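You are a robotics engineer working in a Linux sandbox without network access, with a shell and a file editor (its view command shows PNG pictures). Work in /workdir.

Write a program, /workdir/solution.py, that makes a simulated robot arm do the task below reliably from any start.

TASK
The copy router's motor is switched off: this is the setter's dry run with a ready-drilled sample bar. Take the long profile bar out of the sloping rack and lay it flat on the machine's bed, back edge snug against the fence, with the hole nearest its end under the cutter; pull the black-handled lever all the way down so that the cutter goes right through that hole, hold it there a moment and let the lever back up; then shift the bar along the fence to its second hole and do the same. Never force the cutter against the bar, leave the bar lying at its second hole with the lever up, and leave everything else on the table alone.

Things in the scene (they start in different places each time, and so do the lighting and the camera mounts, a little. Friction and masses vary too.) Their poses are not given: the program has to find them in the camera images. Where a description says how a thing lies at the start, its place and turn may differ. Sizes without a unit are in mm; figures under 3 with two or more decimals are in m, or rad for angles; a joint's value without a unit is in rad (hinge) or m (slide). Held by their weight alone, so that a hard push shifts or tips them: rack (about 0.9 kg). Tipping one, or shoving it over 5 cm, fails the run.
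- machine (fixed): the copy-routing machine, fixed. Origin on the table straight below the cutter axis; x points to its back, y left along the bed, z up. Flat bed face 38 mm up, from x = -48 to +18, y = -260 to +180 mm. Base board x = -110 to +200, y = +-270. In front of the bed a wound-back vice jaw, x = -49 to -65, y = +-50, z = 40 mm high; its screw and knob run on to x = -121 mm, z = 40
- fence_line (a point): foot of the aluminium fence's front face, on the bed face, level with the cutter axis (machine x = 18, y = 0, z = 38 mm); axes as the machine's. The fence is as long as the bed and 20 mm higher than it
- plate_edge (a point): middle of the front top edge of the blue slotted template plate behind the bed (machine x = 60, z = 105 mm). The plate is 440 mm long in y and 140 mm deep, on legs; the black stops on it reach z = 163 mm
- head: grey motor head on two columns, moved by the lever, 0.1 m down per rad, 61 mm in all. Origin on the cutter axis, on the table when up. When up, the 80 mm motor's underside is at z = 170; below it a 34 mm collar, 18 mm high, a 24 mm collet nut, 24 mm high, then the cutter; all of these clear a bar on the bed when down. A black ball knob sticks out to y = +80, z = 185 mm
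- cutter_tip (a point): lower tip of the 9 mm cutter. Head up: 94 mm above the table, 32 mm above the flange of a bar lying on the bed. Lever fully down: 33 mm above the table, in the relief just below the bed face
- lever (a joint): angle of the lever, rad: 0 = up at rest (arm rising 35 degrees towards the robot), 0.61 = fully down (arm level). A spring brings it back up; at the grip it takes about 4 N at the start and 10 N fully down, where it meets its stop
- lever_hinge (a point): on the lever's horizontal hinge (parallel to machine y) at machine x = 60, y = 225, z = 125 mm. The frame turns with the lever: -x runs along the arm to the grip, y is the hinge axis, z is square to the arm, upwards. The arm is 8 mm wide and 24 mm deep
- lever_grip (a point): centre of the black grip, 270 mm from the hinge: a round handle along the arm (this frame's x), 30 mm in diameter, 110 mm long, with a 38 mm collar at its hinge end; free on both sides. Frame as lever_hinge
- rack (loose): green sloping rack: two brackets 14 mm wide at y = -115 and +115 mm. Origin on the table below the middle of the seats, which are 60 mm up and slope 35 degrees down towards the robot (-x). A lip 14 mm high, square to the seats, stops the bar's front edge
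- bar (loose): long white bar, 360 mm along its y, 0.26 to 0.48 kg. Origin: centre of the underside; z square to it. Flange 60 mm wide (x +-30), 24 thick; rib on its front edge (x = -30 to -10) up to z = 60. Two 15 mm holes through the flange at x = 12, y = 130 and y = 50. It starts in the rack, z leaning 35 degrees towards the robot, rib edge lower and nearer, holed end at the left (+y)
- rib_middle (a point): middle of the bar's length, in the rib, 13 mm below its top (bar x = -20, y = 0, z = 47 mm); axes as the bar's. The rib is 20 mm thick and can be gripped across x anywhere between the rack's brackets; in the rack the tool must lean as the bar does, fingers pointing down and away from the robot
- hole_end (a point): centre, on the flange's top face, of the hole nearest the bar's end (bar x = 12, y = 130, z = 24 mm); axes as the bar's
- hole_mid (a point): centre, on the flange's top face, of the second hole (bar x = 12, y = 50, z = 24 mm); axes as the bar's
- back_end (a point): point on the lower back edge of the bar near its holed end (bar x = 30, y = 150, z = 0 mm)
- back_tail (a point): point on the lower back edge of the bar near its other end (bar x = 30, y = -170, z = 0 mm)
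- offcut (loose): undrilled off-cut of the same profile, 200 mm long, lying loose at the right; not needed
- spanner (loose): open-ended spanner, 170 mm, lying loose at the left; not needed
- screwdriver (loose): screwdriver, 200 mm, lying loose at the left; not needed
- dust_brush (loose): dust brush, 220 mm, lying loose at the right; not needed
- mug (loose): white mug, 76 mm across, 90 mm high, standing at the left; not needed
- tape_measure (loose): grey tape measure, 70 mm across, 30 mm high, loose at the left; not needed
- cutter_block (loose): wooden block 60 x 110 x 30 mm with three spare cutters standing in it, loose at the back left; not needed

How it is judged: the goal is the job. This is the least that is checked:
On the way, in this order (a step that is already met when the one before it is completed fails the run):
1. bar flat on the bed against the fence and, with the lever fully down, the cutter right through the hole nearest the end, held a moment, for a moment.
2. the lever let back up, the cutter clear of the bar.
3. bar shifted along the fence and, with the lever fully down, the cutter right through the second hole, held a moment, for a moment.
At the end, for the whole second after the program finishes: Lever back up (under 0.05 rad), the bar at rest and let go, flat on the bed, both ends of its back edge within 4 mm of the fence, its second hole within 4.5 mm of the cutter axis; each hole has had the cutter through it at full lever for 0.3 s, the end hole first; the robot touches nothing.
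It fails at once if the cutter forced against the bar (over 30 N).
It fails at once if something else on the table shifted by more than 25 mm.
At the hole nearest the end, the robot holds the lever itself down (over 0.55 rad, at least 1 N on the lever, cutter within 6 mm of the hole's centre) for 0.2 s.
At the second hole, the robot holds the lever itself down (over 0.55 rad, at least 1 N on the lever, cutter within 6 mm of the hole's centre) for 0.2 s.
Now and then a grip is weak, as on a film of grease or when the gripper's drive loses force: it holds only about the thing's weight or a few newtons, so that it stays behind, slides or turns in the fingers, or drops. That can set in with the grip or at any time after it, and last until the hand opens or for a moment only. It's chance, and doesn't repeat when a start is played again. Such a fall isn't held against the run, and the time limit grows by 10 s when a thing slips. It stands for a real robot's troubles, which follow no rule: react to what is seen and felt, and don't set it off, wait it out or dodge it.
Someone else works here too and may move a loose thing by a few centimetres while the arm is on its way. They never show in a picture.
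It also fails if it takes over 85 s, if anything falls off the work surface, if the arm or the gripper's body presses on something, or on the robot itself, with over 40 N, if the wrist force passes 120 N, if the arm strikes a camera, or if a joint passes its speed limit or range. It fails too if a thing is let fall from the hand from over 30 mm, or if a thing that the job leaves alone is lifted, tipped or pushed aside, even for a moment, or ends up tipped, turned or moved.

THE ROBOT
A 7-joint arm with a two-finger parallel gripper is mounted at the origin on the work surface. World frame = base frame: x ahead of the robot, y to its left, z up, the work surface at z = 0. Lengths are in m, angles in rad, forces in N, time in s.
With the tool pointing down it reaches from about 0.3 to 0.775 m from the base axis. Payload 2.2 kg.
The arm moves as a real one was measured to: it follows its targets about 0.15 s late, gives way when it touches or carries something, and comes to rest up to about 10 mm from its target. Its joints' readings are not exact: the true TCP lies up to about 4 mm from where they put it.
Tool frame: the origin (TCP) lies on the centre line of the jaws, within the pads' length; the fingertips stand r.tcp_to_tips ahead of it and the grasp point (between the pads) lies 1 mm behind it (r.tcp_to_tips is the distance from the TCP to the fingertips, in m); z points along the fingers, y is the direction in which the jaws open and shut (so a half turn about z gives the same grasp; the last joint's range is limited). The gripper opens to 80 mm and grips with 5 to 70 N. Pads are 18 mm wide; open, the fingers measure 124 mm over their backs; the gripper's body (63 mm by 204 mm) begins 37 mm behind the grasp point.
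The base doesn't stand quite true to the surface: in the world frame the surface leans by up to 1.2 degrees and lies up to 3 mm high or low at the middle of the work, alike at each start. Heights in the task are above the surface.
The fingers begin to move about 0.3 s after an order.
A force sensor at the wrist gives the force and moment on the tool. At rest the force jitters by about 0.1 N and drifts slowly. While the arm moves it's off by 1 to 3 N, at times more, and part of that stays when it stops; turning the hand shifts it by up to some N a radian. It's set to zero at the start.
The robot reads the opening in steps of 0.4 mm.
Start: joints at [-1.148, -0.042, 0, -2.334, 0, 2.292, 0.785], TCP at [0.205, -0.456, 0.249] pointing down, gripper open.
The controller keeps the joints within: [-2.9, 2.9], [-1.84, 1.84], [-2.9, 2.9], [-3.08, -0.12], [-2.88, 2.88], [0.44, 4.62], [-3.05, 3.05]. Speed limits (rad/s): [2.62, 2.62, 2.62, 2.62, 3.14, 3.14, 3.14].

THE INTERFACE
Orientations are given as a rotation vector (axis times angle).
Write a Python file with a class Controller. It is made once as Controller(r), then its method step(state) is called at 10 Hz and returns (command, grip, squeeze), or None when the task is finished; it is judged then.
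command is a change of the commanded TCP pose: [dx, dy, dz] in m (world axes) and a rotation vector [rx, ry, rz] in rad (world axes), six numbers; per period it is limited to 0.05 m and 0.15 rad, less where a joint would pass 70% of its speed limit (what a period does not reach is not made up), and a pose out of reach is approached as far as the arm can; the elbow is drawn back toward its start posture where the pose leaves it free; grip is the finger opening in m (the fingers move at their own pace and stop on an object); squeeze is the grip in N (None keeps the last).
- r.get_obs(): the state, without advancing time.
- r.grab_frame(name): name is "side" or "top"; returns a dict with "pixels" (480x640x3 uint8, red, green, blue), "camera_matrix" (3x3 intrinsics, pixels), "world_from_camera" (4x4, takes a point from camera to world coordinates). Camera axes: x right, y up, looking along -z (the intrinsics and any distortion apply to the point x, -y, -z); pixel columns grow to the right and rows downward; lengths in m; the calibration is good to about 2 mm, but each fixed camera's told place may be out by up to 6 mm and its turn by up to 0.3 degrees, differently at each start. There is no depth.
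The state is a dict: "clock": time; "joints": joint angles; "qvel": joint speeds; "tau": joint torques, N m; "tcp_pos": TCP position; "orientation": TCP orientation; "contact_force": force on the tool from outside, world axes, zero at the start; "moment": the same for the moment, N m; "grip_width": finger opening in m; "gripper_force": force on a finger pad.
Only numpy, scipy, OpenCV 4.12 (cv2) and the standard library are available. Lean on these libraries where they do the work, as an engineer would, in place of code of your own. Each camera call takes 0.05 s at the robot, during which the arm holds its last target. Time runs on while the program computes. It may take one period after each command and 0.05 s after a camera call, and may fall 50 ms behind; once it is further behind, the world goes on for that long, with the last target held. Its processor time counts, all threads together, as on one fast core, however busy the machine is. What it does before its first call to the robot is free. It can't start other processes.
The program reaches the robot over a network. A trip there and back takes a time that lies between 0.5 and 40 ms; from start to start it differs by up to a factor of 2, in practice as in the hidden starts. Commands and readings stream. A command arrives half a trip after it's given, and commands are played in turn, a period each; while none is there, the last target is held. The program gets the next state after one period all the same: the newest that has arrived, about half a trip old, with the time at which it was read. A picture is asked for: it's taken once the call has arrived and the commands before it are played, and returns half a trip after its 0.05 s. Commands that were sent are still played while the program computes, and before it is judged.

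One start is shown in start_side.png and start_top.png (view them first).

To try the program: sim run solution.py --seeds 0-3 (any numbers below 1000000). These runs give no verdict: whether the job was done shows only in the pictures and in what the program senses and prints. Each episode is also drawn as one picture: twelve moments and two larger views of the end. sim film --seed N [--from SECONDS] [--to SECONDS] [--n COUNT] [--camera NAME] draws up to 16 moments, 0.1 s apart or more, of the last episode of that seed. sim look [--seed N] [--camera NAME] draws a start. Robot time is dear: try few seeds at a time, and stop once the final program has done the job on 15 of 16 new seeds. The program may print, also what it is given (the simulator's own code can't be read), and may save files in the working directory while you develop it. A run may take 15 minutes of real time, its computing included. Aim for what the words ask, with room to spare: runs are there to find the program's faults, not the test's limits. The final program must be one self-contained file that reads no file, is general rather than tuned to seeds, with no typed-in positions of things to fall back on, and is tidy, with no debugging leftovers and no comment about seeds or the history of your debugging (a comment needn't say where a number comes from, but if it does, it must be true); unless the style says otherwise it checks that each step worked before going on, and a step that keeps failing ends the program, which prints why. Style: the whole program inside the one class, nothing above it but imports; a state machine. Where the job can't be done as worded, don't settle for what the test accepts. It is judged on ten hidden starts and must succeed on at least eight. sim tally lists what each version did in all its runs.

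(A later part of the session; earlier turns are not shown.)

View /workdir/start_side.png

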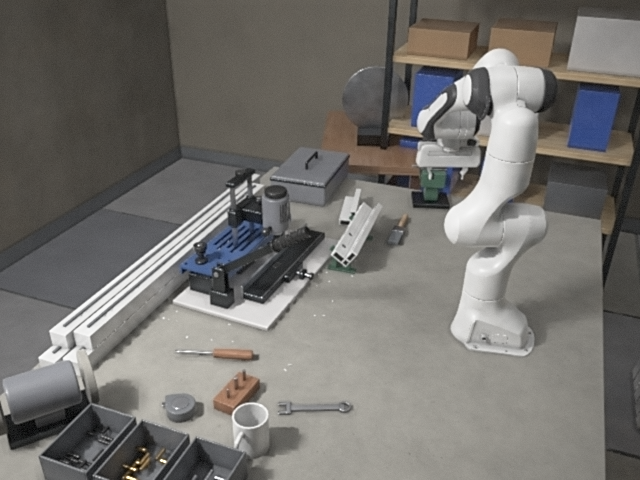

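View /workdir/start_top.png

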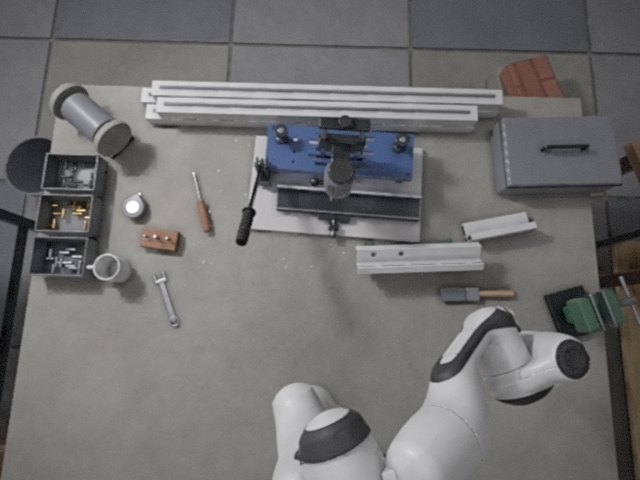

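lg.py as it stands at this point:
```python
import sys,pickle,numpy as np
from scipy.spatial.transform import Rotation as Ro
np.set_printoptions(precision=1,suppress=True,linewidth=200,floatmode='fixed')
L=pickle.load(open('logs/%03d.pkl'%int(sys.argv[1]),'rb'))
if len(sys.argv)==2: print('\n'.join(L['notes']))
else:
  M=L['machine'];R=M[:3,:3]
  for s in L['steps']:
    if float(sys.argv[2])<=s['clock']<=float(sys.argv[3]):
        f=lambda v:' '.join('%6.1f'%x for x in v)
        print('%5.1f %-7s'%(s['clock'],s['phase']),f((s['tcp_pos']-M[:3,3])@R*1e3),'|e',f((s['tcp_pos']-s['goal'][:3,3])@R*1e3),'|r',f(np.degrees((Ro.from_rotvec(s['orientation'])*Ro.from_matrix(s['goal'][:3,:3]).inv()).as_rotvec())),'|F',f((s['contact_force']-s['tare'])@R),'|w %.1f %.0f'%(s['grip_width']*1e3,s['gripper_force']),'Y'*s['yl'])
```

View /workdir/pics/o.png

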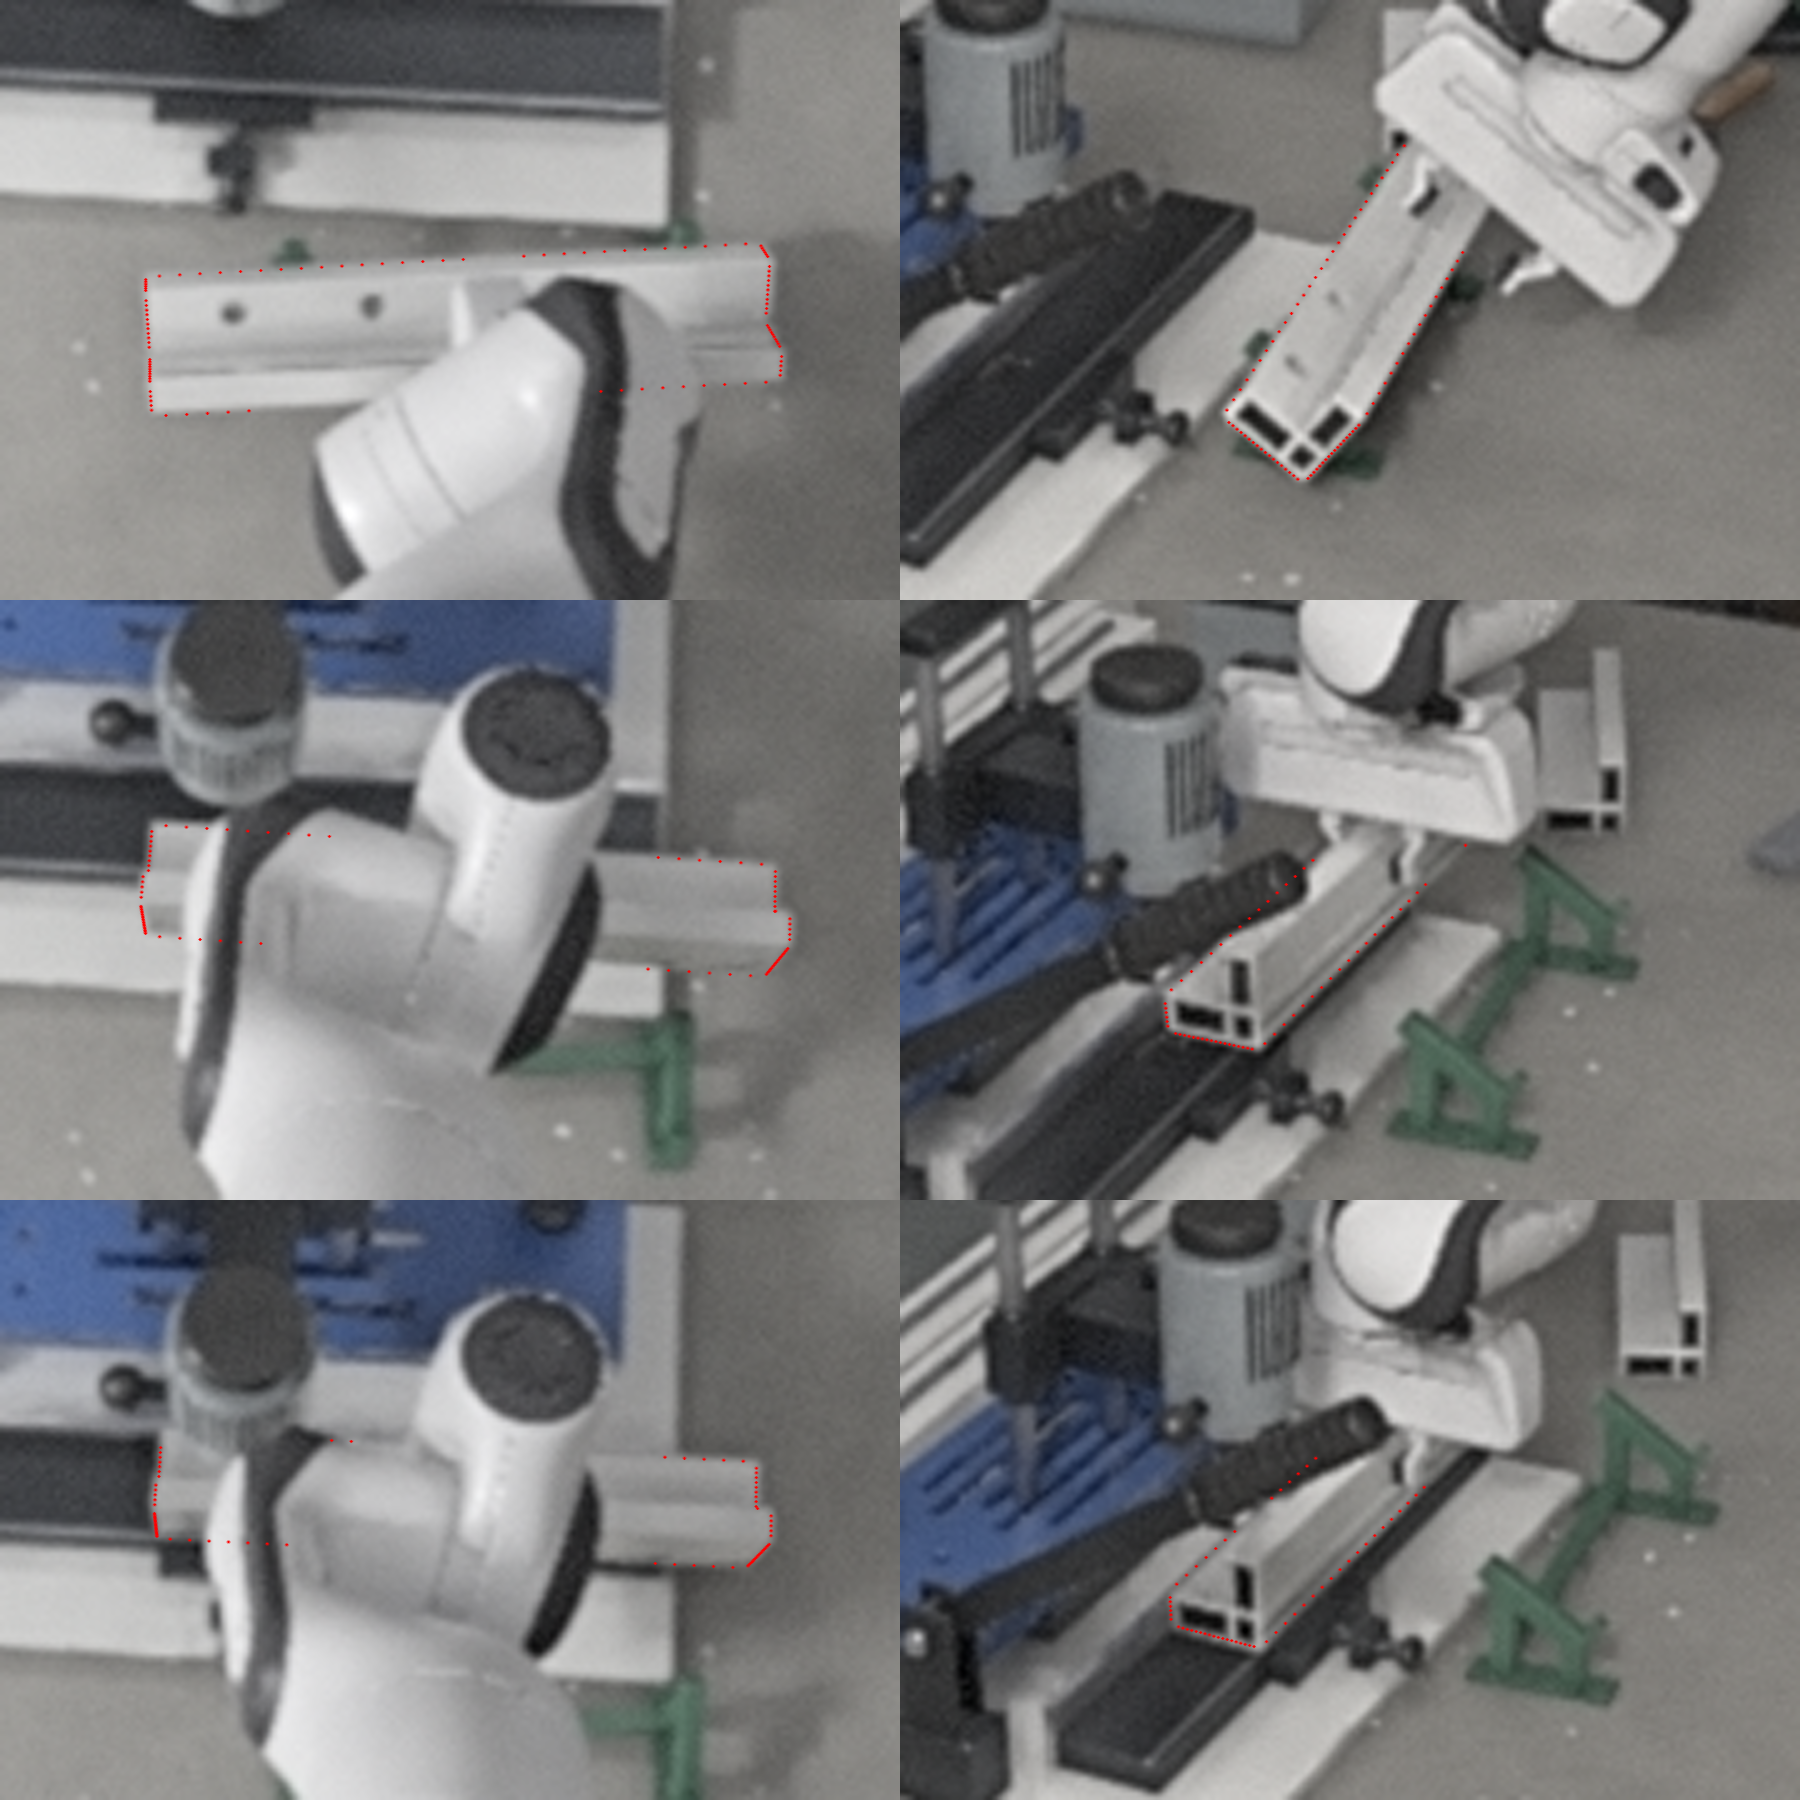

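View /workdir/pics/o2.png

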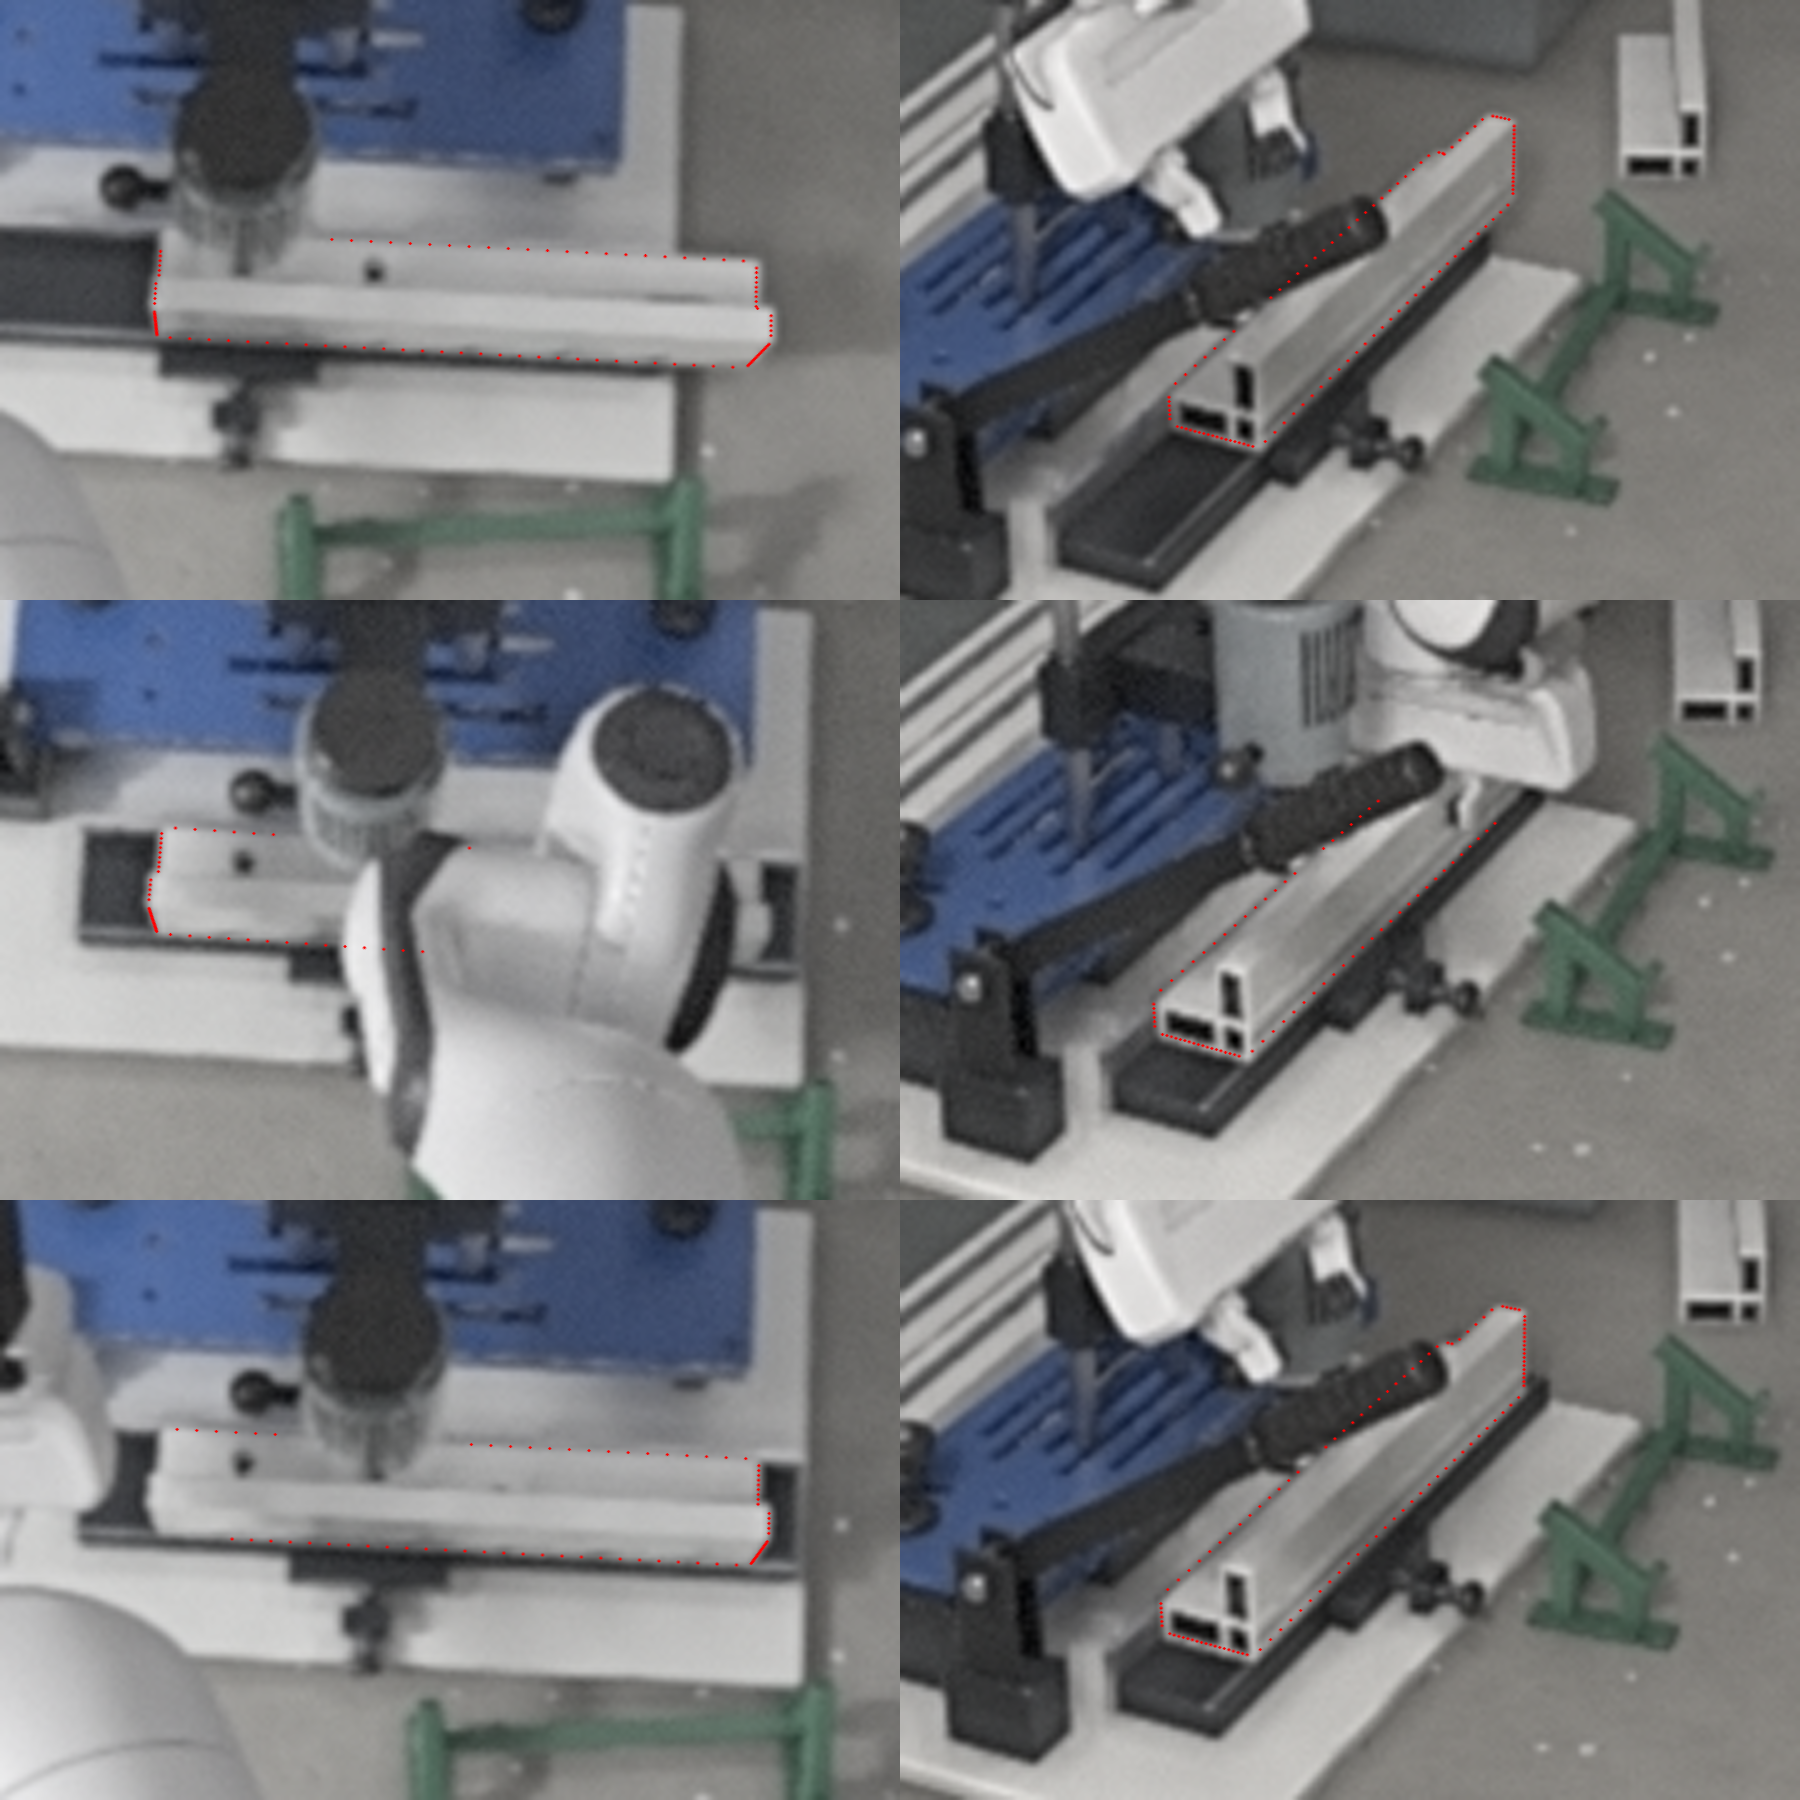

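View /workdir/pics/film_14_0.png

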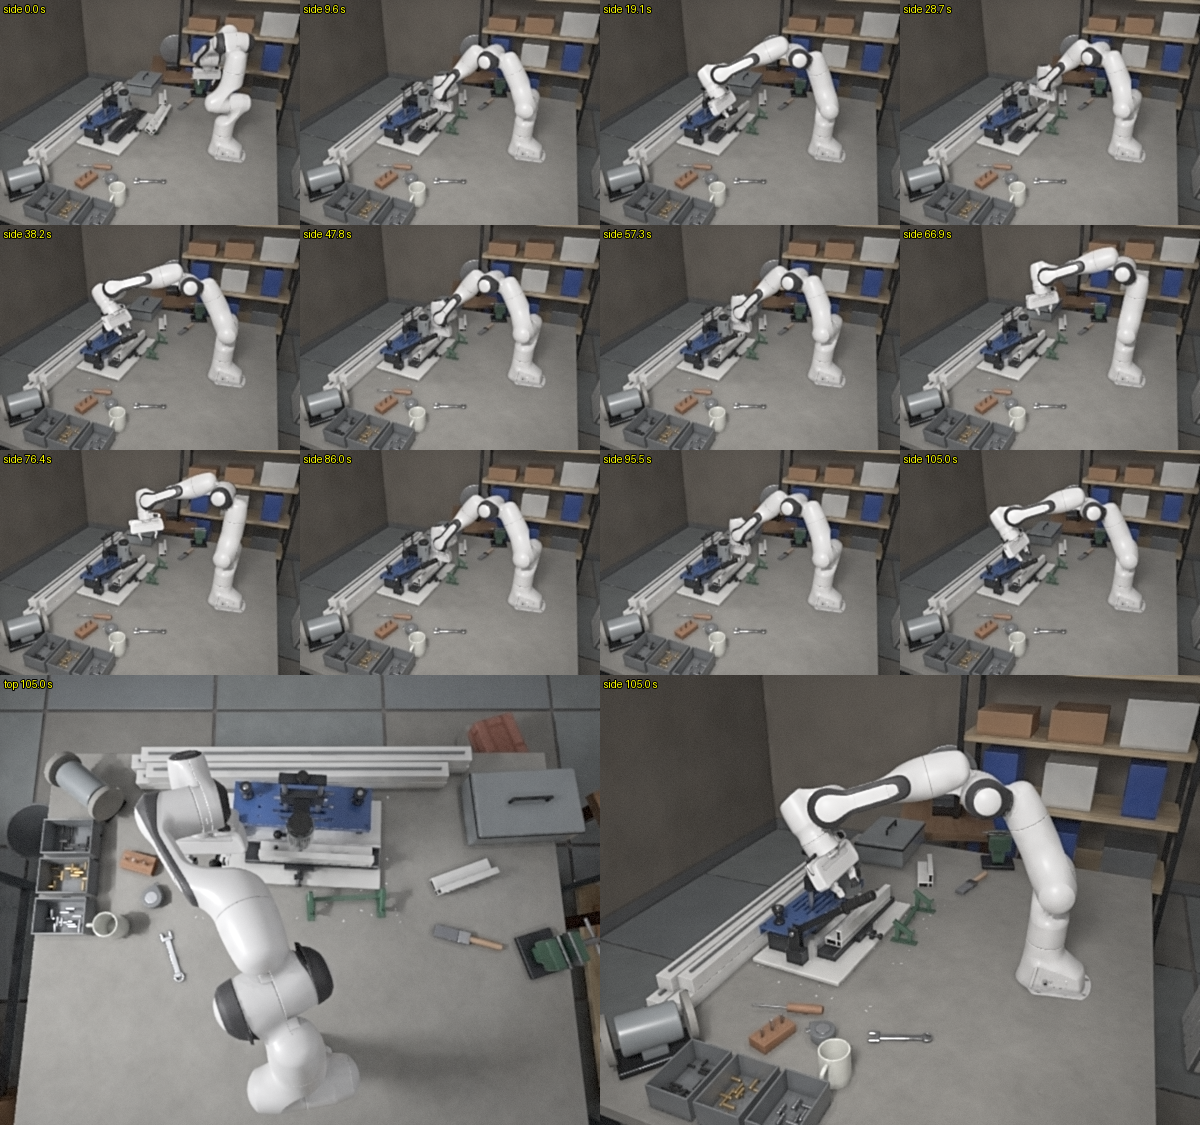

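```bash
cd /workdir; python3 lg.py 0 17.2 23.3; python3 - <<'E'
import pickle,numpy as np
np.set_printoptions(precision=2,suppress=True,linewidth=200,floatmode='fixed')
L=pickle.load(open('logs/000.pkl','rb'))
for s in L['steps'][::2]:
    if s['clock']<8 or 13.4<s['clock']<17 or 25.5<s['clock']<29.5: print('%.1f'%s['clock'],s['joints'],s['qvel'])
E
```

```text
 17.2 pull    -132.9  217.7  314.7 |e    4.0   -7.3    0.2 |r   -1.4   -1.7    1.9 |F    0.4   -0.3   -0.1 |w 66.2 0 
 17.5 pull    -135.7  220.2  315.2 |e    5.4   -4.8    6.6 |r   -0.2   -1.1    1.1 |F    0.2    0.2    0.2 |w 66.2 0 
 17.6 pull    -136.4  221.0  314.5 |e   10.5   -4.0   14.2 |r   -0.1   -1.0    1.0 |F    0.5    0.4    0.1 |w 66.2 0 
 17.7 pull    -138.6  222.8  311.0 |e   14.2   -2.2   19.1 |r    0.1   -0.6    0.7 |F   -0.5    0.0    0.8 |w 66.2 0 
 17.8 pull    -142.7  224.9  303.8 |e   15.9   -0.1   20.3 |r    0.1   -0.2    0.5 |F    1.3   -0.0    0.8 |w 66.2 0 
 17.9 pull    -148.0  226.5  294.4 |e   14.8    1.5   16.8 |r    0.0    0.2    0.4 |F    0.3    1.4    0.6 |w 66.2 0 
 18.0 pull    -153.6  227.1  285.2 |e   10.5    2.1    9.7 |r   -0.1    0.4    0.3 |F   -0.6    0.2   -0.4 |w 66.2 0 
 18.1 pull    -159.0  227.0  278.1 |e    5.2    2.0    2.5 |r   -0.2    0.5    0.1 |F   -0.3    0.2   -0.6 |w 66.2 0 
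 18.2 pull    -162.7  226.3  274.6 |e    1.5    1.3   -1.0 |r   -0.3    0.4   -0.1 |F   -0.3   -0.7   -0.3 |w 66.2 0 
 18.3 pull    -164.3  225.2  274.8 |e   -0.1    0.2   -0.7 |r   -0.4    0.1   -0.3 |F    0.5    0.2    0.6 |w 66.2 0 
 18.4 pull    -164.9  224.2  276.8 |e   -0.7   -0.8    1.2 |r   -0.3   -0.2   -0.5 |F   -0.2    0.3    1.0 |w 66.2 0 Y
 18.5 pull    -165.3  223.6  278.1 |e   -1.1   -1.4    2.6 |r   -0.3   -0.4   -0.6 |F    0.1   -0.1    0.8 |w 59.7 0 Y
 18.6 pull    -165.5  223.5  278.1 |e   -1.3   -1.5    2.5 |r   -0.3   -0.5   -0.7 |F    0.0    0.4    0.0 |w 50.3 0 Y
 18.7 pull    -165.5  223.5  277.1 |e   -1.4   -1.5    1.5 |r   -0.3   -0.5   -0.7 |F    0.2    0.4    0.3 |w 40.4 0 Y
 18.8 pull    -165.5  227.9  276.8 |e   -1.3    2.9    1.3 |r    0.2   -0.8   -0.9 |F    0.9    7.5   -0.5 |w 30.2 3 Y
 18.9 pull    -165.4  228.2  276.8 |e   -1.3    3.2    1.2 |r    0.3   -0.8   -1.0 |F   -0.7    2.6    2.3 |w 29.5 60 Y
 19.0 pull    -165.5  228.3  276.8 |e    1.8    0.0    2.7 |r    0.0    0.7    0.0 |F   -0.0    1.0    3.5 |w 29.5 60 Y
 19.1 pull    -165.5  228.3  276.7 |e    5.3    0.0    8.2 |r    0.1    2.0    0.0 |F    0.1    0.4    4.2 |w 29.5 60 Y
 19.2 pull    -165.6  228.4  276.6 |e   10.2    0.1   16.4 |r    0.2    4.1    0.0 |F    0.0   -0.7    5.7 |w 29.5 60 Y
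 19.3 pull    -167.2  228.5  274.2 |e   14.8    0.2   25.5 |r    0.4    6.5    0.1 |F   -0.2   -2.8    6.0 |w 29.5 60 Y
 19.4 pull    -171.0  228.5  268.3 |e   16.9    0.2   31.9 |r    0.6    8.4    0.1 |F   -0.4   -4.0    6.9 |w 29.5 60 Y
 19.5 pull    -176.4  228.5  259.3 |e   16.8    0.2   35.4 |r    0.9    9.5    0.2 |F   -0.1   -5.2    7.9 |w 29.5 60 Y
 19.6 pull    -182.4  228.4  247.9 |e   14.0    0.1   32.9 |r    0.9    9.0    0.3 |F    0.6   -2.8    7.5 |w 29.5 60 Y
 19.7 pull    -188.3  228.3  235.4 |e   10.0   -0.0   25.9 |r    0.9    7.3    0.4 |F    0.9   -2.1    6.7 |w 29.5 60 Y
 19.8 pull    -192.9  228.1  224.1 |e    6.5   -0.2   17.9 |r    0.9    5.2    0.5 |F    3.1   -0.6    4.8 |w 29.5 60 Y
 19.9 pull    -195.8  228.0  216.1 |e    4.2   -0.3   11.8 |r    0.9    3.4    0.6 |F    4.5    1.3    4.9 |w 29.5 60 Y
 20.0 pull    -197.4  228.0  211.3 |e    3.0   -0.3    8.4 |r    1.0    2.3    0.6 |F    4.8    2.6    4.4 |w 29.5 60 Y
 20.1 pull    -198.3  228.0  208.3 |e    2.5   -0.3    6.7 |r    1.0    1.7    0.6 |F    4.5    2.5    4.9 |w 29.5 60 Y
 20.2 pull    -199.0  228.0  205.8 |e    2.1   -0.3    5.5 |r    1.0    1.6    0.6 |F    3.0    2.5    5.2 |w 29.5 60 Y
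 20.3 pull    -199.7  228.0  203.6 |e    1.8   -0.3    4.6 |r    1.0    1.7    0.7 |F    2.9    1.8    5.7 |w 29.5 60 Y
 20.4 pull    -200.3  228.0  201.6 |e    1.6   -0.3    3.9 |r    1.0    1.7    0.7 |F    2.1    1.0    6.2 |w 29.5 60 Y
 20.5 pull    -200.8  228.0  199.9 |e    1.5   -0.3    3.5 |r    1.0    1.8    0.7 |F    1.8    0.0    6.6 |w 29.5 60 Y
 20.6 pull    -201.2  228.0  198.4 |e    1.4   -0.3    3.3 |r    1.0    1.8    0.7 |F    2.0    0.2    6.2 |w 29.5 60 Y
 20.7 pull    -201.6  228.0  197.1 |e    1.4   -0.3    3.3 |r    1.0    1.8    0.8 |F    1.5    0.3    5.9 |w 29.5 60 Y
 20.8 pull    -201.9  228.0  195.7 |e    1.4   -0.3    3.3 |r    1.0    1.8    0.8 |F    1.4   -0.1    6.8 |w 29.5 60 Y
 20.9 pull    -202.2  228.0  194.4 |e    1.4   -0.3    3.3 |r    1.0    1.8    0.8 |F    1.5   -0.0    6.2 |w 29.5 60 Y
 21.0 pull    -202.6  227.9  193.1 |e    1.3   -0.3    3.3 |r    1.0    1.8    0.8 |F    1.6    0.5    6.7 |w 29.5 60 Y
 21.1 pull    -202.9  227.9  191.8 |e    1.3   -0.4    3.3 |r    1.0    1.8    0.8 |F    2.1    0.4    7.0 |w 29.5 60 Y
 21.2 pull    -203.2  227.9  190.4 |e    2.1   -0.4    6.4 |r    1.1    2.5    0.9 |F    2.8   -0.1    6.9 |w 29.5 60 Y
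 21.3 pull    -203.5  227.9  189.0 |e    3.4   -0.4   12.7 |r    1.2    3.9    0.9 |F    1.9   -0.3    7.0 |w 29.5 60 Y
 21.4 pull    -204.2  227.9  186.3 |e    4.6   -0.4   21.0 |r    1.3    5.7    1.0 |F    1.3    0.2    8.0 |w 29.5 60 Y
 21.5 pull    -205.4  227.9  180.4 |e    5.0   -0.4   28.6 |r    1.4    7.6    1.2 |F   -0.5   -0.3    8.8 |w 29.5 60 Y
 21.6 pull    -207.2  227.8  171.0 |e    4.2   -0.5   30.9 |r    1.6    8.4    1.5 |F    1.4   -0.4    9.1 |w 29.5 61 Y
 21.7 pull    -208.8  227.7  159.3 |e    2.9   -0.6   26.3 |r    1.8    7.4    2.0 |F    2.7    1.1    9.1 |w 29.5 61 Y
 21.8 pull    -209.7  227.6  148.5 |e    2.1   -0.7   19.8 |r    2.1    5.4    2.6 |F    6.6    1.3    6.8 |w 29.5 61 Y
 21.9 pull    -210.0  227.6  140.6 |e    1.8   -0.7   14.3 |r    2.4    3.6    3.1 |F    4.6    2.4    8.6 |w 29.5 62 Y
 22.0 pull    -210.0  227.6  135.5 |e    1.7   -0.7   11.4 |r    2.5    2.7    3.3 |F    2.4    1.5    7.5 |w 29.5 62 Y
 22.1 pull    -210.1  227.6  132.4 |e    1.7   -0.7   10.5 |r    2.5    2.4    3.4 |F    1.3    0.3    8.0 |w 29.5 62 Y
 22.2 pull    -210.1  227.6  129.8 |e    1.6   -0.7   10.1 |r    2.5    2.4    3.5 |F    0.7    0.6    8.2 |w 29.5 62 Y
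 22.3 pull    -210.1  227.5  126.9 |e    1.6   -0.8    9.4 |r    2.4    2.5    3.5 |F    0.6    1.1    8.6 |w 29.5 62 Y
 22.4 pull    -210.1  227.5  123.6 |e    1.5   -0.8    8.2 |r    2.4    2.5    3.6 |F    0.1    0.8    9.0 |w 29.5 62 Y
 22.5 pull    -210.0  227.5  121.3 |e    1.6   -0.8    5.9 |r    2.3    2.1    3.7 |F   -6.0   -3.8   21.2 |w 29.5 62 Y
 22.6 pull    -210.0  227.5  121.1 |e    1.6   -0.8    5.8 |r    2.3    1.8    3.8 |F   -6.6   -4.3   23.5 |w 29.5 62 Y
 22.7 pull    -210.1  227.5  121.1 |e    1.5   -0.8    5.8 |r    2.4    1.5    3.8 |F   -5.1   -3.1   22.9 |w 29.5 62 Y
 22.8 pull    -210.1  227.4  121.0 |e    1.5   -0.9    5.7 |r    2.5    1.2    3.8 |F   -3.7   -1.2   23.5 |w 29.5 62 Y
 22.9 pull    -210.1  227.4  120.9 |e    1.5   -0.9    5.6 |r    2.6    0.9    3.8 |F   -3.1   -1.3   25.3 |w 29.5 62 Y
 23.0 pull    -210.1  227.4  120.8 |e    1.5   -0.9    5.5 |r    2.6    0.7    3.8 |F   -3.0   -1.4   26.6 |w 29.5 62 Y
 23.1 pull    -210.1  227.4  120.7 |e    1.5   -0.9    5.4 |r    2.7    0.5    3.8 |F   -2.8   -1.8   28.3 |w 29.5 62 Y
 23.2 pull    -210.1  227.4  120.6 |e    1.6   -0.9    2.5 |r    2.7   -0.3    3.8 |F   -2.9   -1.2   29.3 |w 29.5 62 Y
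0.0 [-1.15 -0.04  0.00 -2.34 -0.00  2.29  0.79] [-0.00 -0.00 -0.00 -0.00  0.00  0.00  0.00]
0.8 [-1.15 -0.04  0.00 -2.34  0.00  2.29  0.79] [ 0.00  0.00  0.00 -0.00 -0.00  0.00 -0.00]
1.0 [-1.14 -0.05  0.01 -2.35  0.02  2.29  0.79] [ 0.09 -0.12  0.09 -0.24  0.36 -0.00  0.03]
1.2 [-1.10 -0.12  0.04 -2.45  0.15  2.31  0.81] [ 0.36 -0.63  0.20 -0.78  0.93  0.22  0.19]
1.4 [-0.99 -0.28  0.08 -2.65  0.39  2.39  0.86] [ 0.76 -0.84  0.26 -1.07  1.36  0.63  0.26]
1.6 [-0.81 -0.41  0.13 -2.84  0.68  2.55  0.90] [ 1.04 -0.44  0.18 -0.77  1.55  0.96  0.07]
1.8 [-0.57 -0.44  0.15 -2.94  1.03  2.75  0.87] [ 1.21  0.12 -0.00 -0.19  2.02  0.97 -0.58]
2.0 [-0.38 -0.37  0.13 -2.93  1.45  2.90  0.65] [ 0.67  0.54 -0.16  0.31  2.12  0.42 -1.55]
2.2 [-0.32 -0.23  0.12 -2.83  1.81  2.93  0.33] [ 0.00  0.80 -0.02  0.54  1.43  0.00 -1.45]
2.4 [-0.33 -0.07  0.11 -2.73  2.07  2.93  0.05] [-0.08  0.75 -0.04  0.41  0.94  0.00 -1.12]
2.6 [-0.34  0.03  0.10 -2.67  2.17  2.93 -0.07] [ 0.00  0.23 -0.06  0.19  0.26 -0.00 -0.31]
2.8 [-0.34  0.05  0.09 -2.65  2.23  2.93 -0.14] [ 0.01  0.03 -0.03  0.08  0.33 -0.00 -0.32]
3.0 [-0.33  0.05  0.08 -2.64  2.28  2.93 -0.19] [ 0.11  0.02 -0.08  0.02  0.16  0.00 -0.14]
3.2 [-0.30  0.06  0.06 -2.64  2.30  2.93 -0.20] [ 0.11  0.02 -0.08 -0.00 -0.00 -0.00  0.00]
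3.5 [-0.28  0.06  0.04 -2.64  2.30  2.93 -0.20] [ 0.07  0.02 -0.07  0.01  0.00  0.00 -0.00]
3.7 [-0.26  0.08  0.03 -2.62  2.31  2.93 -0.20] [ 0.14  0.18 -0.11  0.12  0.16 -0.00 -0.13]
3.9 [-0.23  0.13 -0.00 -2.59  2.35  2.93 -0.24] [ 0.20  0.33 -0.19  0.22  0.21 -0.00 -0.20]
4.1 [-0.18  0.20 -0.05 -2.54  2.39  2.92 -0.27] [ 0.23  0.32 -0.23  0.20  0.15 -0.11 -0.13]
4.3 [-0.14  0.25 -0.09 -2.51  2.40  2.90 -0.28] [ 0.22  0.15 -0.22  0.09  0.03 -0.07 -0.00]
4.5 [-0.10  0.25 -0.13 -2.51  2.41  2.89 -0.28] [ 0.19 -0.00 -0.19 -0.00  0.01 -0.07 -0.00]
4.7 [-0.06  0.25 -0.17 -2.51  2.41  2.88 -0.28] [ 0.15  0.00 -0.14 -0.00  0.00 -0.01  0.00]
4.9 [-0.03  0.25 -0.19 -2.51  2.41  2.87 -0.28] [ 0.15 -0.02 -0.14  0.03  0.00 -0.08  0.00]
5.1 [-0.01  0.25 -0.22 -2.51  2.41  2.87 -0.28] [ 0.12  0.00 -0.10 -0.01  0.00  0.00  0.04]
5.3 [ 0.02  0.25 -0.24 -2.51  2.41  2.87 -0.27] [ 0.11 -0.00 -0.10 -0.00 -0.00 -0.00  0.04]
5.5 [ 0.03  0.25 -0.25 -2.51  2.40  2.87 -0.26] [ 0.05 -0.12 -0.03 -0.01 -0.25  0.10  0.26]
5.7 [ 0.04  0.20 -0.25 -2.52  2.28  2.93 -0.13] [ 0.01 -0.28  0.16 -0.03 -1.23  0.45  1.33]
5.9 [ 0.04  0.16 -0.20 -2.54  1.93  3.01  0.25] [ 0.00 -0.11  0.20 -0.19 -2.06  0.22  2.19]
6.1 [ 0.04  0.15 -0.19 -2.58  1.49  3.02  0.69] [-0.02 -0.02 -0.04 -0.16 -2.20 -0.00  2.15]
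6.3 [ 0.04  0.15 -0.21 -2.59  1.06  3.02  1.12] [ 0.04 -0.00 -0.18  0.01 -2.08 -0.14  2.04]
6.5 [ 0.06  0.16 -0.25 -2.56  0.74  2.96  1.45] [ 0.12  0.20 -0.17  0.37 -1.03 -0.33  1.18]
6.7 [ 0.07  0.23 -0.26 -2.47  0.62  2.91  1.60] [ 0.00  0.39 -0.00  0.43 -0.28 -0.13  0.43]
6.9 [ 0.07  0.29 -0.27 -2.41  0.56  2.89  1.67] [ 0.01  0.20 -0.05  0.29 -0.55 -0.31  0.57]
7.1 [ 0.11  0.32 -0.32 -2.31  0.39  2.73  1.85] [ 0.23  0.12 -0.32  0.61 -0.90 -1.07  0.96]
7.3 [ 0.13  0.35 -0.36 -2.20  0.26  2.53  2.00] [ 0.03  0.18 -0.06  0.48 -0.43 -0.74  0.50]
7.5 [ 0.13  0.38 -0.36 -2.13  0.20  2.44  2.06] [ 0.00  0.14  0.00  0.15 -0.19 -0.18  0.19]
7.7 [ 0.13  0.40 -0.36 -2.12  0.18  2.44  2.08] [-0.04  0.01  0.03  0.00 -0.07  0.00  0.03]
7.9 [ 0.11  0.40 -0.34 -2.12  0.17  2.44  2.08] [-0.13 -0.00  0.13 -0.00 -0.00 -0.00  0.00]
13.5 [-0.16  0.49 -0.05 -1.96  0.05  2.48  2.16] [-0.01 -0.23  0.01 -0.00 -0.02 -0.24  0.01]
13.7 [-0.16  0.46 -0.05 -1.97  0.04  2.45  2.16] [-0.02 -0.05  0.01 -0.09 -0.01 -0.06 -0.00]
13.9 [-0.17  0.43 -0.05 -2.01  0.04  2.44  2.16] [-0.06 -0.32  0.02 -0.31 -0.01 -0.11 -0.00]
14.1 [-0.19  0.32 -0.04 -2.10  0.04  2.40  2.13] [-0.14 -0.77  0.04 -0.57  0.00 -0.33 -0.28]
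14.3 [-0.22  0.15 -0.03 -2.21  0.05  2.31  2.05] [-0.14 -0.86  0.04 -0.43  0.10 -0.61 -0.50]
14.5 [-0.23  0.02 -0.02 -2.23  0.09  2.16  1.94] [-0.00 -0.43  0.11  0.11  0.29 -0.84 -0.61]
14.7 [-0.23 -0.03  0.02 -2.17  0.15  1.96  1.81] [ 0.09 -0.11  0.22  0.44  0.37 -1.06 -0.61]
14.9 [-0.19 -0.03  0.06 -2.07  0.23  1.75  1.70] [ 0.24  0.01  0.21  0.48  0.38 -1.00 -0.53]
15.1 [-0.14 -0.01  0.10 -1.97  0.30  1.58  1.60] [ 0.26  0.28  0.22  0.52  0.34 -0.75 -0.48]
15.3 [-0.09  0.07  0.15 -1.87  0.36  1.45  1.51] [ 0.23  0.53  0.21  0.52  0.24 -0.47 -0.45]
15.5 [-0.05  0.20  0.19 -1.75  0.40  1.38  1.42] [ 0.21  0.75  0.22  0.66  0.11 -0.27 -0.36]
15.7 [-0.01  0.36  0.23 -1.61  0.41  1.33  1.36] [ 0.16  0.74  0.15  0.69  0.00 -0.25 -0.24]
15.9 [ 0.02  0.48  0.25 -1.49  0.41  1.28  1.33] [ 0.09  0.50  0.09  0.53 -0.00 -0.22 -0.13]
16.1 [ 0.03  0.55  0.26 -1.41  0.41  1.25  1.31] [ 0.03  0.19  0.03  0.26 -0.00 -0.13 -0.08]
16.3 [ 0.05  0.56  0.27 -1.36  0.35  1.24  1.27] [ 0.22 -0.00  0.05  0.26 -0.65 -0.00 -0.24]
16.5 [ 0.11  0.56  0.27 -1.33  0.20  1.24  1.23] [ 0.29 -0.10  0.00  0.02 -0.67  0.07 -0.18]
16.7 [ 0.15  0.54  0.27 -1.34  0.11  1.27  1.21] [ 0.11 -0.12 -0.09 -0.13 -0.26  0.20 -0.07]
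16.9 [ 0.16  0.51  0.25 -1.37  0.09  1.31  1.20] [-0.00 -0.12 -0.11 -0.20  0.00  0.17 -0.01]
25.5 [ 0.28  0.40  0.06 -1.55  0.23  1.44  1.17] [-0.04  0.09 -0.00  0.37  0.00 -0.26  0.03]
25.7 [ 0.28  0.41  0.06 -1.51  0.23  1.41  1.17] [-0.01  0.05 -0.00  0.04 -0.02 -0.04  0.03]
25.9 [ 0.27  0.41  0.06 -1.51  0.22  1.41  1.19] [-0.09 -0.08 -0.01 -0.04 -0.06 -0.00  0.13]
26.1 [ 0.25  0.36  0.05 -1.56  0.21  1.41  1.22] [-0.13 -0.50 -0.13 -0.39 -0.04 -0.00  0.21]
26.3 [ 0.22  0.23  0.01 -1.66  0.20  1.43  1.27] [-0.16 -0.72 -0.20 -0.65 -0.12  0.27  0.31]
26.5 [ 0.18  0.09 -0.03 -1.80  0.16  1.52  1.34] [-0.23 -0.64 -0.25 -0.75 -0.22  0.59  0.34]
26.7 [ 0.13 -0.02 -0.09 -1.95  0.11  1.66  1.41] [-0.32 -0.40 -0.28 -0.72 -0.28  0.83  0.31]
26.9 [ 0.05 -0.07 -0.14 -2.09  0.06  1.85  1.47] [-0.40 -0.19 -0.28 -0.65 -0.27  1.02  0.30]
27.1 [-0.03 -0.09 -0.19 -2.21  0.01  2.06  1.53] [-0.39 -0.00 -0.21 -0.56 -0.22  1.14  0.35]
27.3 [-0.10 -0.07 -0.22 -2.31 -0.03  2.29  1.61] [-0.30  0.20 -0.10 -0.41 -0.15  1.11  0.44]
27.5 [-0.14 -0.01 -0.23 -2.37 -0.06  2.50  1.71] [-0.12  0.41 -0.00 -0.24 -0.18  0.97  0.61]
27.7 [-0.15  0.09 -0.22 -2.38 -0.09  2.67  1.84] [-0.00  0.63  0.12  0.16 -0.13  0.70  0.63]
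27.9 [-0.15  0.24 -0.20 -2.30 -0.11  2.77  1.95] [ 0.01  0.82  0.09  0.62 -0.02  0.29  0.41]
28.1 [-0.14  0.39 -0.19 -2.18 -0.11  2.80  2.01] [0.04 0.56 0.02 0.48 0.00 0.09 0.22]
28.3 [-0.14  0.45 -0.19 -2.12 -0.11  2.81  2.04] [-0.00  0.14  0.01  0.18  0.00  0.00  0.11]
28.5 [-0.15  0.47 -0.17 -2.06 -0.08  2.71  2.06] [-0.19  0.05  0.18  0.47  0.40 -0.99  0.06]
28.7 [-0.20  0.49 -0.13 -1.95  0.01  2.50  2.07] [-0.24  0.17  0.19  0.50  0.37 -0.90  0.04]
28.9 [-0.24  0.53 -0.10 -1.87  0.06  2.38  2.08] [-0.15  0.19  0.14  0.28  0.17 -0.36  0.00]
29.1 [-0.26  0.55 -0.08 -1.84  0.08  2.35  2.08] [-0.07  0.05  0.09  0.05  0.00 -0.02  0.00]
29.3 [-0.27  0.55 -0.07 -1.84  0.08  2.35  2.08] [-0.03 -0.00  0.04  0.00  0.00  0.00 -0.06]
```

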